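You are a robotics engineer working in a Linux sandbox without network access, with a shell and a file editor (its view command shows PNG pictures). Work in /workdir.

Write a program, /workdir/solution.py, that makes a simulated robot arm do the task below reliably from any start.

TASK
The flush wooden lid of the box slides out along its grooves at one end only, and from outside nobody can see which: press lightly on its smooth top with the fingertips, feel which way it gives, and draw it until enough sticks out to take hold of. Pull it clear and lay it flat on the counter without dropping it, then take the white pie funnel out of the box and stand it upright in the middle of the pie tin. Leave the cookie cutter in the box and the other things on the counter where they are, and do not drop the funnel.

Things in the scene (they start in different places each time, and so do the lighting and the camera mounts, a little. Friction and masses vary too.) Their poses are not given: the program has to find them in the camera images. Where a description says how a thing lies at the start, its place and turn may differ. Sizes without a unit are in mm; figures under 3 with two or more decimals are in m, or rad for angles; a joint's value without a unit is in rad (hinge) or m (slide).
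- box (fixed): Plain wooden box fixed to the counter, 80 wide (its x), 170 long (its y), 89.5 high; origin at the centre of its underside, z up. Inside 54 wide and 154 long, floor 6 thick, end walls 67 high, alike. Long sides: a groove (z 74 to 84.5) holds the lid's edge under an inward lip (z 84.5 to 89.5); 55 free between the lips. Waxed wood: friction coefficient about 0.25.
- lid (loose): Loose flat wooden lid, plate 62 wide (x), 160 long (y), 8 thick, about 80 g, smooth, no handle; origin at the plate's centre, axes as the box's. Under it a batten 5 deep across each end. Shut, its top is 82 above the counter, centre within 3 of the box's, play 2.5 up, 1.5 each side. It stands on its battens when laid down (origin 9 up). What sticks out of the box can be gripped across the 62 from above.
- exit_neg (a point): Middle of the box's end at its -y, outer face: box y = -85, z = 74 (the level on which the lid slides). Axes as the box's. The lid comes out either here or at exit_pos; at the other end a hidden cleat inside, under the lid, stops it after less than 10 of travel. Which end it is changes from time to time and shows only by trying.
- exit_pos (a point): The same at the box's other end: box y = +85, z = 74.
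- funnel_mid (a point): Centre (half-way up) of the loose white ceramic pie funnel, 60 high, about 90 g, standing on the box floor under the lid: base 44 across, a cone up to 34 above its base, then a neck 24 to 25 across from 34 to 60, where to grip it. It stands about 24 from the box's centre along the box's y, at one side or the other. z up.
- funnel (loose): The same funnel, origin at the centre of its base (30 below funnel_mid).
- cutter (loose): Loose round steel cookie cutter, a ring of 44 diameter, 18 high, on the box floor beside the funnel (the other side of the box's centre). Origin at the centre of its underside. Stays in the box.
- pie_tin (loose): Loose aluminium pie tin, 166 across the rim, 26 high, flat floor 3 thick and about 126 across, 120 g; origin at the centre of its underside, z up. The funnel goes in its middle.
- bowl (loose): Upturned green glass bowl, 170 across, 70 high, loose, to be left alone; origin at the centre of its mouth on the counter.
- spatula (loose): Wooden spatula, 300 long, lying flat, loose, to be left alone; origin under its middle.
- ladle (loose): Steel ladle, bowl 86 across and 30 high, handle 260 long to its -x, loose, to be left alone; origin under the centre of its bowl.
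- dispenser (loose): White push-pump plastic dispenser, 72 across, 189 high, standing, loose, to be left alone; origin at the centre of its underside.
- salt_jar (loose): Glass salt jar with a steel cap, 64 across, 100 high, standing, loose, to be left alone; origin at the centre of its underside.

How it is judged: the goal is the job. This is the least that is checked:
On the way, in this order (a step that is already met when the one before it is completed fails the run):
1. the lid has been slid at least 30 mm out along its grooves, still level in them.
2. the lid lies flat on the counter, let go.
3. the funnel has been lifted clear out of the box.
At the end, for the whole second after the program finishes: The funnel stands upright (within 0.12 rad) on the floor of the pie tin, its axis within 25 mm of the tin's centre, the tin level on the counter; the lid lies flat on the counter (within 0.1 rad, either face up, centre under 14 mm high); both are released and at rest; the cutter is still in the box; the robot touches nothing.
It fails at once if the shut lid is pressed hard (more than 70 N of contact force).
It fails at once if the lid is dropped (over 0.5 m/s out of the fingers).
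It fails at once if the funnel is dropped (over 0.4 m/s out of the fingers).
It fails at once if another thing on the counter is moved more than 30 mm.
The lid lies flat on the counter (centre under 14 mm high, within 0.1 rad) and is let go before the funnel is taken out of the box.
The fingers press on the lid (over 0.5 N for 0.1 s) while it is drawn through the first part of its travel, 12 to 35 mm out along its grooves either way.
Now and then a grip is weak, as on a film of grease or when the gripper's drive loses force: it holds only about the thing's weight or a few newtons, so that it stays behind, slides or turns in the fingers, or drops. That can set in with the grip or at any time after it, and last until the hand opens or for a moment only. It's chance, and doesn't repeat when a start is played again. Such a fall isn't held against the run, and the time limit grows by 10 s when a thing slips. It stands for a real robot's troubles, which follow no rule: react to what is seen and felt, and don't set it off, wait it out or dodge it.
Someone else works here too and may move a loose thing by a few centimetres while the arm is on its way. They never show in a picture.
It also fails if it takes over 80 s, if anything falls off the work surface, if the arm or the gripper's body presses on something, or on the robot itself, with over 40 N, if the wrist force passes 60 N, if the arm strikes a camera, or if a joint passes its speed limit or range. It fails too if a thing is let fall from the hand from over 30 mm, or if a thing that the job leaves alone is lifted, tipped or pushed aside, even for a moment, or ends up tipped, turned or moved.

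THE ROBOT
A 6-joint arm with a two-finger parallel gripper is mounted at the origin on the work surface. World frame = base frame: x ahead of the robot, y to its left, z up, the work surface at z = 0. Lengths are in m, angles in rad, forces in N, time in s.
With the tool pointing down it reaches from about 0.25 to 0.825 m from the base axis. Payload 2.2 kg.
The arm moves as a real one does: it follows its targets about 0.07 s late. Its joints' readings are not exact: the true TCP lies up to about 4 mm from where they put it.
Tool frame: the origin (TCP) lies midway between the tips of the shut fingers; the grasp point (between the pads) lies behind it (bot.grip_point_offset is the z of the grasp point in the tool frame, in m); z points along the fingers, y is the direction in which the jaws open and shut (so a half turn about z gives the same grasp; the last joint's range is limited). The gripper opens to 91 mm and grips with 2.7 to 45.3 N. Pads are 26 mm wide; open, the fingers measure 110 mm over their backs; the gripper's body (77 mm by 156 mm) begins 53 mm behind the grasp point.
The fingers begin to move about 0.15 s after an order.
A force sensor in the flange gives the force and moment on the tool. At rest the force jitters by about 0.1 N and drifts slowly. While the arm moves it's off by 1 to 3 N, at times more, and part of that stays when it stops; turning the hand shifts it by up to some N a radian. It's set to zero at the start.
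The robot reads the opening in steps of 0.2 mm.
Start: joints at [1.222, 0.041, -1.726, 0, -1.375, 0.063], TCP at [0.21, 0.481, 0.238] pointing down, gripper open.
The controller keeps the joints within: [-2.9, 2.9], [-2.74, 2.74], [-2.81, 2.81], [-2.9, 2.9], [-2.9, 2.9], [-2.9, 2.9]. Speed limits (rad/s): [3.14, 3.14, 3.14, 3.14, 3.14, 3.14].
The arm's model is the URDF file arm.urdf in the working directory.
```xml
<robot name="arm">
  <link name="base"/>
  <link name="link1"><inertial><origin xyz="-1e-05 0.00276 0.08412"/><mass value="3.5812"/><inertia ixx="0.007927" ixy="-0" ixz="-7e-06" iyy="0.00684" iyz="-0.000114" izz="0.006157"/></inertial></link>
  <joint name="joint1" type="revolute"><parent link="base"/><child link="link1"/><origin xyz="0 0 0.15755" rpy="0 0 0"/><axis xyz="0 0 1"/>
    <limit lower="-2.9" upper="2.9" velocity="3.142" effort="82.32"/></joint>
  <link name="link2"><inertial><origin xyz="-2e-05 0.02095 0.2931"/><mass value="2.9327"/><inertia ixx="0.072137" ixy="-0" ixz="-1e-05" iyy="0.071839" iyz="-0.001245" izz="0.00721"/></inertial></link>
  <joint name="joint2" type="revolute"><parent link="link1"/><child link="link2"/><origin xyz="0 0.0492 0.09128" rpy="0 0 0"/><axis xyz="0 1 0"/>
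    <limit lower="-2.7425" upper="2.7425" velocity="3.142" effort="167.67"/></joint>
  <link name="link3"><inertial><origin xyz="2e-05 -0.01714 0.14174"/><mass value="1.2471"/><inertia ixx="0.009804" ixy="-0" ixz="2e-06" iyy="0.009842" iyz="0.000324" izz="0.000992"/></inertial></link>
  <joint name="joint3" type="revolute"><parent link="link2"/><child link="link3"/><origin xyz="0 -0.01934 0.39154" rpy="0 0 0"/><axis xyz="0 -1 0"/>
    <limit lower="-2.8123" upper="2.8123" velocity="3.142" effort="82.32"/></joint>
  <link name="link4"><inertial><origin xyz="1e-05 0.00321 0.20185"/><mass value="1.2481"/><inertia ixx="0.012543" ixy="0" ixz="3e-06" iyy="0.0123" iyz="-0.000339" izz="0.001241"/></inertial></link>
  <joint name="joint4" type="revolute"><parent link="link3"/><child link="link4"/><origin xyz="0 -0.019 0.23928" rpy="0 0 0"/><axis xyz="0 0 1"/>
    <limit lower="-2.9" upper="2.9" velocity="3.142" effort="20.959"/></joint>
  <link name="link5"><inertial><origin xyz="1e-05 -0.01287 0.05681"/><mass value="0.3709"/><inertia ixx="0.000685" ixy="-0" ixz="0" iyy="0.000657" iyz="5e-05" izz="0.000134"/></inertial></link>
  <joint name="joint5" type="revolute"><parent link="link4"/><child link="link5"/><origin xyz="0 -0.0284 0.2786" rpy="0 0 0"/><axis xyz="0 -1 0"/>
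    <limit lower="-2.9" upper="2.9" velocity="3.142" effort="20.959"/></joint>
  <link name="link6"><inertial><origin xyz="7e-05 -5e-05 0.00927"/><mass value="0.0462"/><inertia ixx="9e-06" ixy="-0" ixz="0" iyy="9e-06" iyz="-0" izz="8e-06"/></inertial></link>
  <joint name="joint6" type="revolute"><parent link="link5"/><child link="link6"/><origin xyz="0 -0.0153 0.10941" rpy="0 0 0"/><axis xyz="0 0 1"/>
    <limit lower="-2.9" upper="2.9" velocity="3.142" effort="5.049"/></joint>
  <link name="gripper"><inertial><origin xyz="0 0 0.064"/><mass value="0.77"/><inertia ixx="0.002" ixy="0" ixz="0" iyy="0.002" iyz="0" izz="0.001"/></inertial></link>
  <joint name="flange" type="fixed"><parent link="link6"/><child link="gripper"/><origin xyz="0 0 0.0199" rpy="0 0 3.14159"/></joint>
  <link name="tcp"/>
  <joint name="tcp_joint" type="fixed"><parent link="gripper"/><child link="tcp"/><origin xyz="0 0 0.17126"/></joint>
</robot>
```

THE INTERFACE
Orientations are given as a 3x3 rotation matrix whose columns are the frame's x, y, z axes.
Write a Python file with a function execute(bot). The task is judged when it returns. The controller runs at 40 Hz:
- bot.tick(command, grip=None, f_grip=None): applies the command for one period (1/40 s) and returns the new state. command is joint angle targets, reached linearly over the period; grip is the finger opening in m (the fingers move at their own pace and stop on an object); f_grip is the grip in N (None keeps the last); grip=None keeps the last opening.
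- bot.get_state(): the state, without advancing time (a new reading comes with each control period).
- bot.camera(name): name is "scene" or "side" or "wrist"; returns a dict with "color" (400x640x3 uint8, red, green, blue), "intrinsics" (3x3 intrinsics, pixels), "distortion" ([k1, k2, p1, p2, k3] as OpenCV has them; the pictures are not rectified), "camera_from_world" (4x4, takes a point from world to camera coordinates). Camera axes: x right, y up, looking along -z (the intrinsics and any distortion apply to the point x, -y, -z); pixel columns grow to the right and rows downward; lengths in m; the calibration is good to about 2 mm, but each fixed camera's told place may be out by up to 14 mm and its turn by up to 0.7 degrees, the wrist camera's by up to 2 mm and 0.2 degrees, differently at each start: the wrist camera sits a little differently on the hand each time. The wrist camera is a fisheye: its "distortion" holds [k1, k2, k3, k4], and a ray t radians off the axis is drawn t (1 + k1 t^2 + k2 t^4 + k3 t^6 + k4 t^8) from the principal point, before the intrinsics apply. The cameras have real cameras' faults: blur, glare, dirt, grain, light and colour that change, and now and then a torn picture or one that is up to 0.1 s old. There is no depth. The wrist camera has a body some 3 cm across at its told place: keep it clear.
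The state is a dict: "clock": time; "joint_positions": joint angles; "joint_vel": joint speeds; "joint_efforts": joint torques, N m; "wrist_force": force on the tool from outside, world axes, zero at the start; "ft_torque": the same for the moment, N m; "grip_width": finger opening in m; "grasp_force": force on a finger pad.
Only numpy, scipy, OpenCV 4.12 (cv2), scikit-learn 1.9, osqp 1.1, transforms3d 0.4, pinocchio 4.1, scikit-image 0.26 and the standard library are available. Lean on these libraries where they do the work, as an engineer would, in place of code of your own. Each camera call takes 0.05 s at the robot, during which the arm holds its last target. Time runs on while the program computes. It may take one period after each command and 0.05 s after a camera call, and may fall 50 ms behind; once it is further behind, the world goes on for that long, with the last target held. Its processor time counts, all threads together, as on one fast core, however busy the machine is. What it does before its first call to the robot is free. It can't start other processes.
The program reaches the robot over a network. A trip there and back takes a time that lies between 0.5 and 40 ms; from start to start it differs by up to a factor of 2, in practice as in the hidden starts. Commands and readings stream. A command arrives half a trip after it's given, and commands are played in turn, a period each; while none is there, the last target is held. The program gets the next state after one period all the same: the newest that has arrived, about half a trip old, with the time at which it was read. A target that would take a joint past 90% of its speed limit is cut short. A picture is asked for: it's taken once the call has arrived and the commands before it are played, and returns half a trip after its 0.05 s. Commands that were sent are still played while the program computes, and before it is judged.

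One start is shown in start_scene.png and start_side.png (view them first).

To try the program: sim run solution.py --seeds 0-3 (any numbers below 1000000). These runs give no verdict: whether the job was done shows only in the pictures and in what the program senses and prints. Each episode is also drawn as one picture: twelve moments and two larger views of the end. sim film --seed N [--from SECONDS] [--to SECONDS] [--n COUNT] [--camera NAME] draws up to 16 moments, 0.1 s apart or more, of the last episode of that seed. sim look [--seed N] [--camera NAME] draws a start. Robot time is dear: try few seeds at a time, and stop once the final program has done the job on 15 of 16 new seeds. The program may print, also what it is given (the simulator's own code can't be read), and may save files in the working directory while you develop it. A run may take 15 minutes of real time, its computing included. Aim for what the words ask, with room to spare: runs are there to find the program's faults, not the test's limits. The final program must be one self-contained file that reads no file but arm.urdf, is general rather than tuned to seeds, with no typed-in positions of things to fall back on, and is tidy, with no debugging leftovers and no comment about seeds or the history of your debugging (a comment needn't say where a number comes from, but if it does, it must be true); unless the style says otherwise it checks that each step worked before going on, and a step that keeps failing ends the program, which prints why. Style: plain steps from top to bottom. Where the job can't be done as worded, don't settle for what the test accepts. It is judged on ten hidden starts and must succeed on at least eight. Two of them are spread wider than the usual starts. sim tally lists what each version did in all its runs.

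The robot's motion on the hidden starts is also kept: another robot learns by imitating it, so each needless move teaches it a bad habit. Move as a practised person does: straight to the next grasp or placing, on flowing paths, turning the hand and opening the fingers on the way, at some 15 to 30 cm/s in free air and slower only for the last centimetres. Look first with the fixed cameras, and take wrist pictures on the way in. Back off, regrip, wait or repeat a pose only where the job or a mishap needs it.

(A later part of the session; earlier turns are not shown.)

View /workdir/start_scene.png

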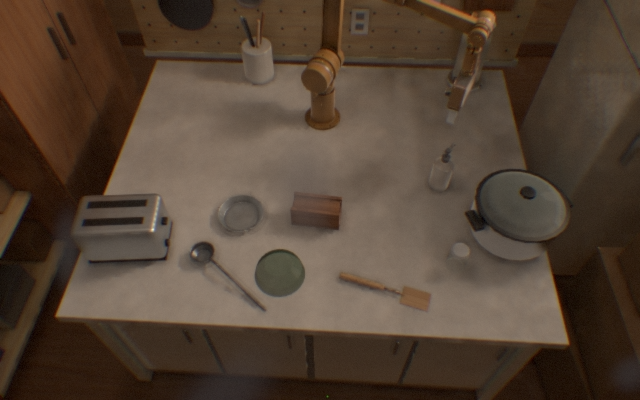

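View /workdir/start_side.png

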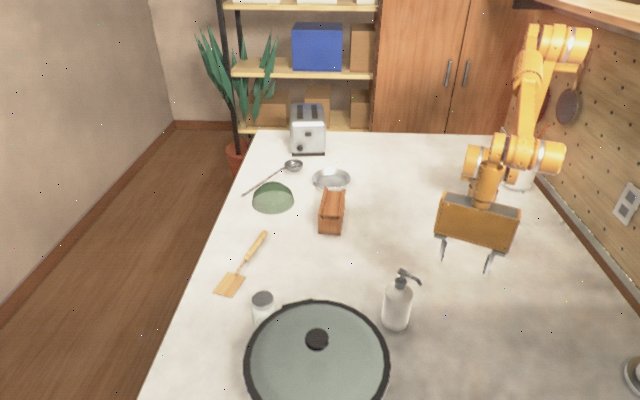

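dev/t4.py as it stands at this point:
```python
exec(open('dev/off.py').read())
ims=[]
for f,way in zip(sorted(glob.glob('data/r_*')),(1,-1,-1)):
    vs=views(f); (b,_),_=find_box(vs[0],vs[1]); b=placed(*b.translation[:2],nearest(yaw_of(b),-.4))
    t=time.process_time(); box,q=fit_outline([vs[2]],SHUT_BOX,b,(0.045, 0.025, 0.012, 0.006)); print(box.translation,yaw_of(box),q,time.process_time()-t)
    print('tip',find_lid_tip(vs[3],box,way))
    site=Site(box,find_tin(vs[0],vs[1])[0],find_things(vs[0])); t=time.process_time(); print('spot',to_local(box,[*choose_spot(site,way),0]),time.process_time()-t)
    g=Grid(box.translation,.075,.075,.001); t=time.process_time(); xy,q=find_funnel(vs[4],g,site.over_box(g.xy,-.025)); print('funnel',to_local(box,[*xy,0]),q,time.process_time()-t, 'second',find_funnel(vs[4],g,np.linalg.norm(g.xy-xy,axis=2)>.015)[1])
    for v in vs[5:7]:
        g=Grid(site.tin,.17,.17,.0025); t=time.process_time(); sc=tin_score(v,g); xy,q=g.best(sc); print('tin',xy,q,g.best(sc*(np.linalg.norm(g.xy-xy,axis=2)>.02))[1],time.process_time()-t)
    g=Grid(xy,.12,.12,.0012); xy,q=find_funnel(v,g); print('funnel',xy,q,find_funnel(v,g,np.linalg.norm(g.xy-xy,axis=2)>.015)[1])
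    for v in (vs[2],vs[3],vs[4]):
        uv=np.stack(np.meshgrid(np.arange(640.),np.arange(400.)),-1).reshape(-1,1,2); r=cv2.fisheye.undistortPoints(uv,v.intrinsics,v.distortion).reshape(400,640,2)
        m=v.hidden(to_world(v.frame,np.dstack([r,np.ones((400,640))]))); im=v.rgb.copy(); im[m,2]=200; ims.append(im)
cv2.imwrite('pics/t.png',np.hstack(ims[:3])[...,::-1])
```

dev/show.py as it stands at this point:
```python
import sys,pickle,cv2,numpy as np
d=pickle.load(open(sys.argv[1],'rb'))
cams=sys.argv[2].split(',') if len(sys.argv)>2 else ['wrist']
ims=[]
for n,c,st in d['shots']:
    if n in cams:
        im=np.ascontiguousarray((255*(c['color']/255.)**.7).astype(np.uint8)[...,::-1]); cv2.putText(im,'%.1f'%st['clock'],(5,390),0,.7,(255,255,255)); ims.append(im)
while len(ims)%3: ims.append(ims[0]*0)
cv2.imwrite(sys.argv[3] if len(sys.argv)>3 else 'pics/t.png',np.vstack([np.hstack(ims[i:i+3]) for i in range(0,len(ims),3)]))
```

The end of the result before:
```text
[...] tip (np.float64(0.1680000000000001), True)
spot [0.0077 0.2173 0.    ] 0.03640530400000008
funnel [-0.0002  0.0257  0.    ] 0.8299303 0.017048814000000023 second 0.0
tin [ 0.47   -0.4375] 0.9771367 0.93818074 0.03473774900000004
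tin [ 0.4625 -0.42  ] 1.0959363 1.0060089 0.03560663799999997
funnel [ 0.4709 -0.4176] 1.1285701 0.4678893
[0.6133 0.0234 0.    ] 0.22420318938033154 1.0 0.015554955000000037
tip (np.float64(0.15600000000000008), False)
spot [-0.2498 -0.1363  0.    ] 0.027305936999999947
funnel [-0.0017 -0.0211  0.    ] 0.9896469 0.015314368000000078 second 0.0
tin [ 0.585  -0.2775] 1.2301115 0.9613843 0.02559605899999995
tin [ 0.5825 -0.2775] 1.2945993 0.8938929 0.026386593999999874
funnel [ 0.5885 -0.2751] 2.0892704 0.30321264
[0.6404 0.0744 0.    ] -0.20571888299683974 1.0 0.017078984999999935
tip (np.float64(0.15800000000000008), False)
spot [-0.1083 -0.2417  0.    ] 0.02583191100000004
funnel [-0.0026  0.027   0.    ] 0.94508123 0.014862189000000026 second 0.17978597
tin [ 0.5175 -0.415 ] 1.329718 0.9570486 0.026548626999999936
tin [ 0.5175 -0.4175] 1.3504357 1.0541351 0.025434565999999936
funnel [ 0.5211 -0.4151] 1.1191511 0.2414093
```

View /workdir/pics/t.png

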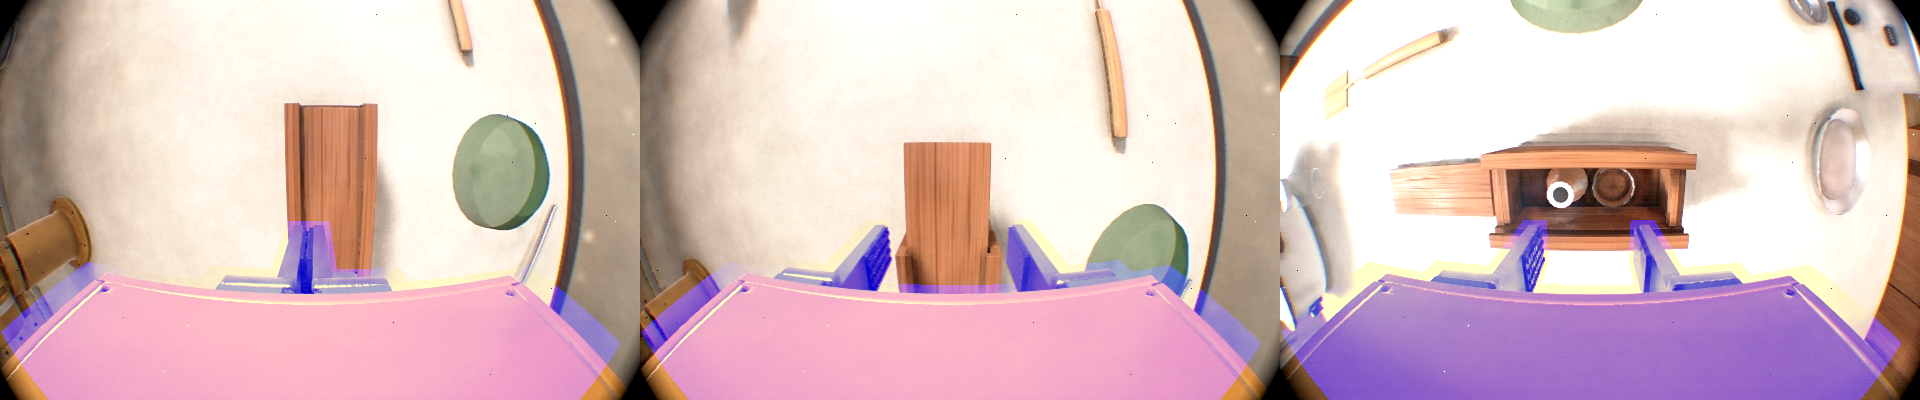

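```bash
cd /workdir; cat > dev/t5.py <<'E'
exec(open('dev/off.py').read())
from skimage.feature import canny
def ring2(view, grid, z, radius):
    light=view.plan(view.light, grid, z)
    dx, dy = np.gradient(cv2.GaussianBlur(light, (0, 0), 0.8))
    slope=dx+1j*dy
    e=cv2.Canny(*[(2000*d).astype(np.int16) for d in (dy,dx)],8,20,L2gradient=True)>0
    doubled = e*slope ** 2 / (np.abs(slope) ** 2 + .006**2)
    doubled[view.hidden(grid.points(z))] = 0
    span = np.arange(-int(radius / grid.cell) - 3, int(radius / grid.cell) + 4)
    spoke = np.add.outer(span, 1j * span)
    ring = np.exp(-(np.abs(spoke) - radius / grid.cell) ** 2 / 2)
    ring = ring / (2*np.pi*radius/grid.cell) * np.exp(2j * np.angle(spoke))
    return sum(cv2.filter2D(part(doubled), -1, part(ring), borderType=cv2.BORDER_CONSTANT) for part in (np.real, np.imag)),np.abs(doubled)
ims=[]
for f,c in zip(sorted(glob.glob('data/r_*')),([.4625,-.42],[.5825,-.2775],[.5175,-.4175])):
    vs=views(f)
    for v in vs[5:7]:
        g=Grid(np.array(c),.15,.15,.002)
        for z,rs in ((.026,np.arange(.076,.088,.002)),(.003,np.arange(.056,.068,.002))):
            print(z,[ '%.0f:%.2f'%(r*1000,ring2(v,g,z,r)[0].max()) for r in rs], g.best(max([ring2(v,g,z,r)[0] for r in rs],key=np.max))[0])
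        a,e=ring2(v,g,.026,.082); sc=a+ring2(v,g,.003,.062)[0]; xy,q=g.best(sc); print('   ',xy,q,g.best(sc*(np.linalg.norm(g.xy-xy,axis=2)>.01))[1])
        ims.append(cv2.resize(np.vstack([v.plan(v.rgb,g,.026),np.dstack([e*255]*3).astype(np.uint8)]),None,fx=2,fy=2))
cv2.imwrite('pics/t.png',np.hstack(ims)[...,::-1])
E
OMP_NUM_THREADS=1 python dev/t5.py
```

View /workdir/pics/t.png

```text
0.026 ['76:0.52', '78:0.56', '80:0.69', '82:0.60', '84:0.59', '86:0.52'] [ 0.4625 -0.418 ]
0.003 ['56:0.57', '58:0.56', '60:0.48', '62:0.47', '64:0.55', '66:0.61', '68:0.57'] [ 0.4625 -0.416 ]
    [ 0.4625 -0.418 ] 1.0141268 0.7296905
0.026 ['76:0.73', '78:0.63', '80:0.68', '82:0.64', '84:0.59', '86:0.58'] [ 0.4705 -0.452 ]
0.003 ['56:0.45', '58:0.48', '60:0.49', '62:0.52', '64:0.64', '66:0.64', '68:0.64'] [ 0.4605 -0.414 ]
    [ 0.4665 -0.416 ] 1.1231186 0.930013
0.026 ['76:0.42', '78:0.57', '80:0.71', '82:0.55', '84:0.43', '86:0.36'] [ 0.5825 -0.2775]
0.003 ['56:0.42', '58:0.48', '60:0.46', '62:0.60', '64:0.70', '66:0.65', '68:0.55'] [ 0.5825 -0.2775]
    [ 0.5825 -0.2775] 0.99791247 0.680878
0.026 ['76:0.49', '78:0.50', '80:0.70', '82:0.64', '84:0.52', '86:0.45'] [ 0.5825 -0.2775]
0.003 ['56:0.42', '58:0.41', '60:0.48', '62:0.57', '64:0.72', '66:0.64', '68:0.58'] [ 0.5825 -0.2775]
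    [ 0.5805 -0.2775] 1.136582 0.6613743
0.026 ['76:0.48', '78:0.56', '80:0.74', '82:0.68', '84:0.63', '86:0.54'] [ 0.5175 -0.4155]
0.003 ['56:0.54', '58:0.48', '60:0.53', '62:0.60', '64:0.76', '66:0.68', '68:0.51'] [ 0.5175 -0.4135]
    [ 0.5175 -0.4175] 1.2468802 0.674824
0.026 ['76:0.63', '78:0.57', '80:0.77', '82:0.66', '84:0.54', '86:0.47'] [ 0.5195 -0.4175]
0.003 ['56:0.54', '58:0.54', '60:0.52', '62:0.62', '64:0.66', '66:0.73', '68:0.64'] [ 0.5175 -0.4135]
    [ 0.5175 -0.4175] 1.2783856 0.7737724
```

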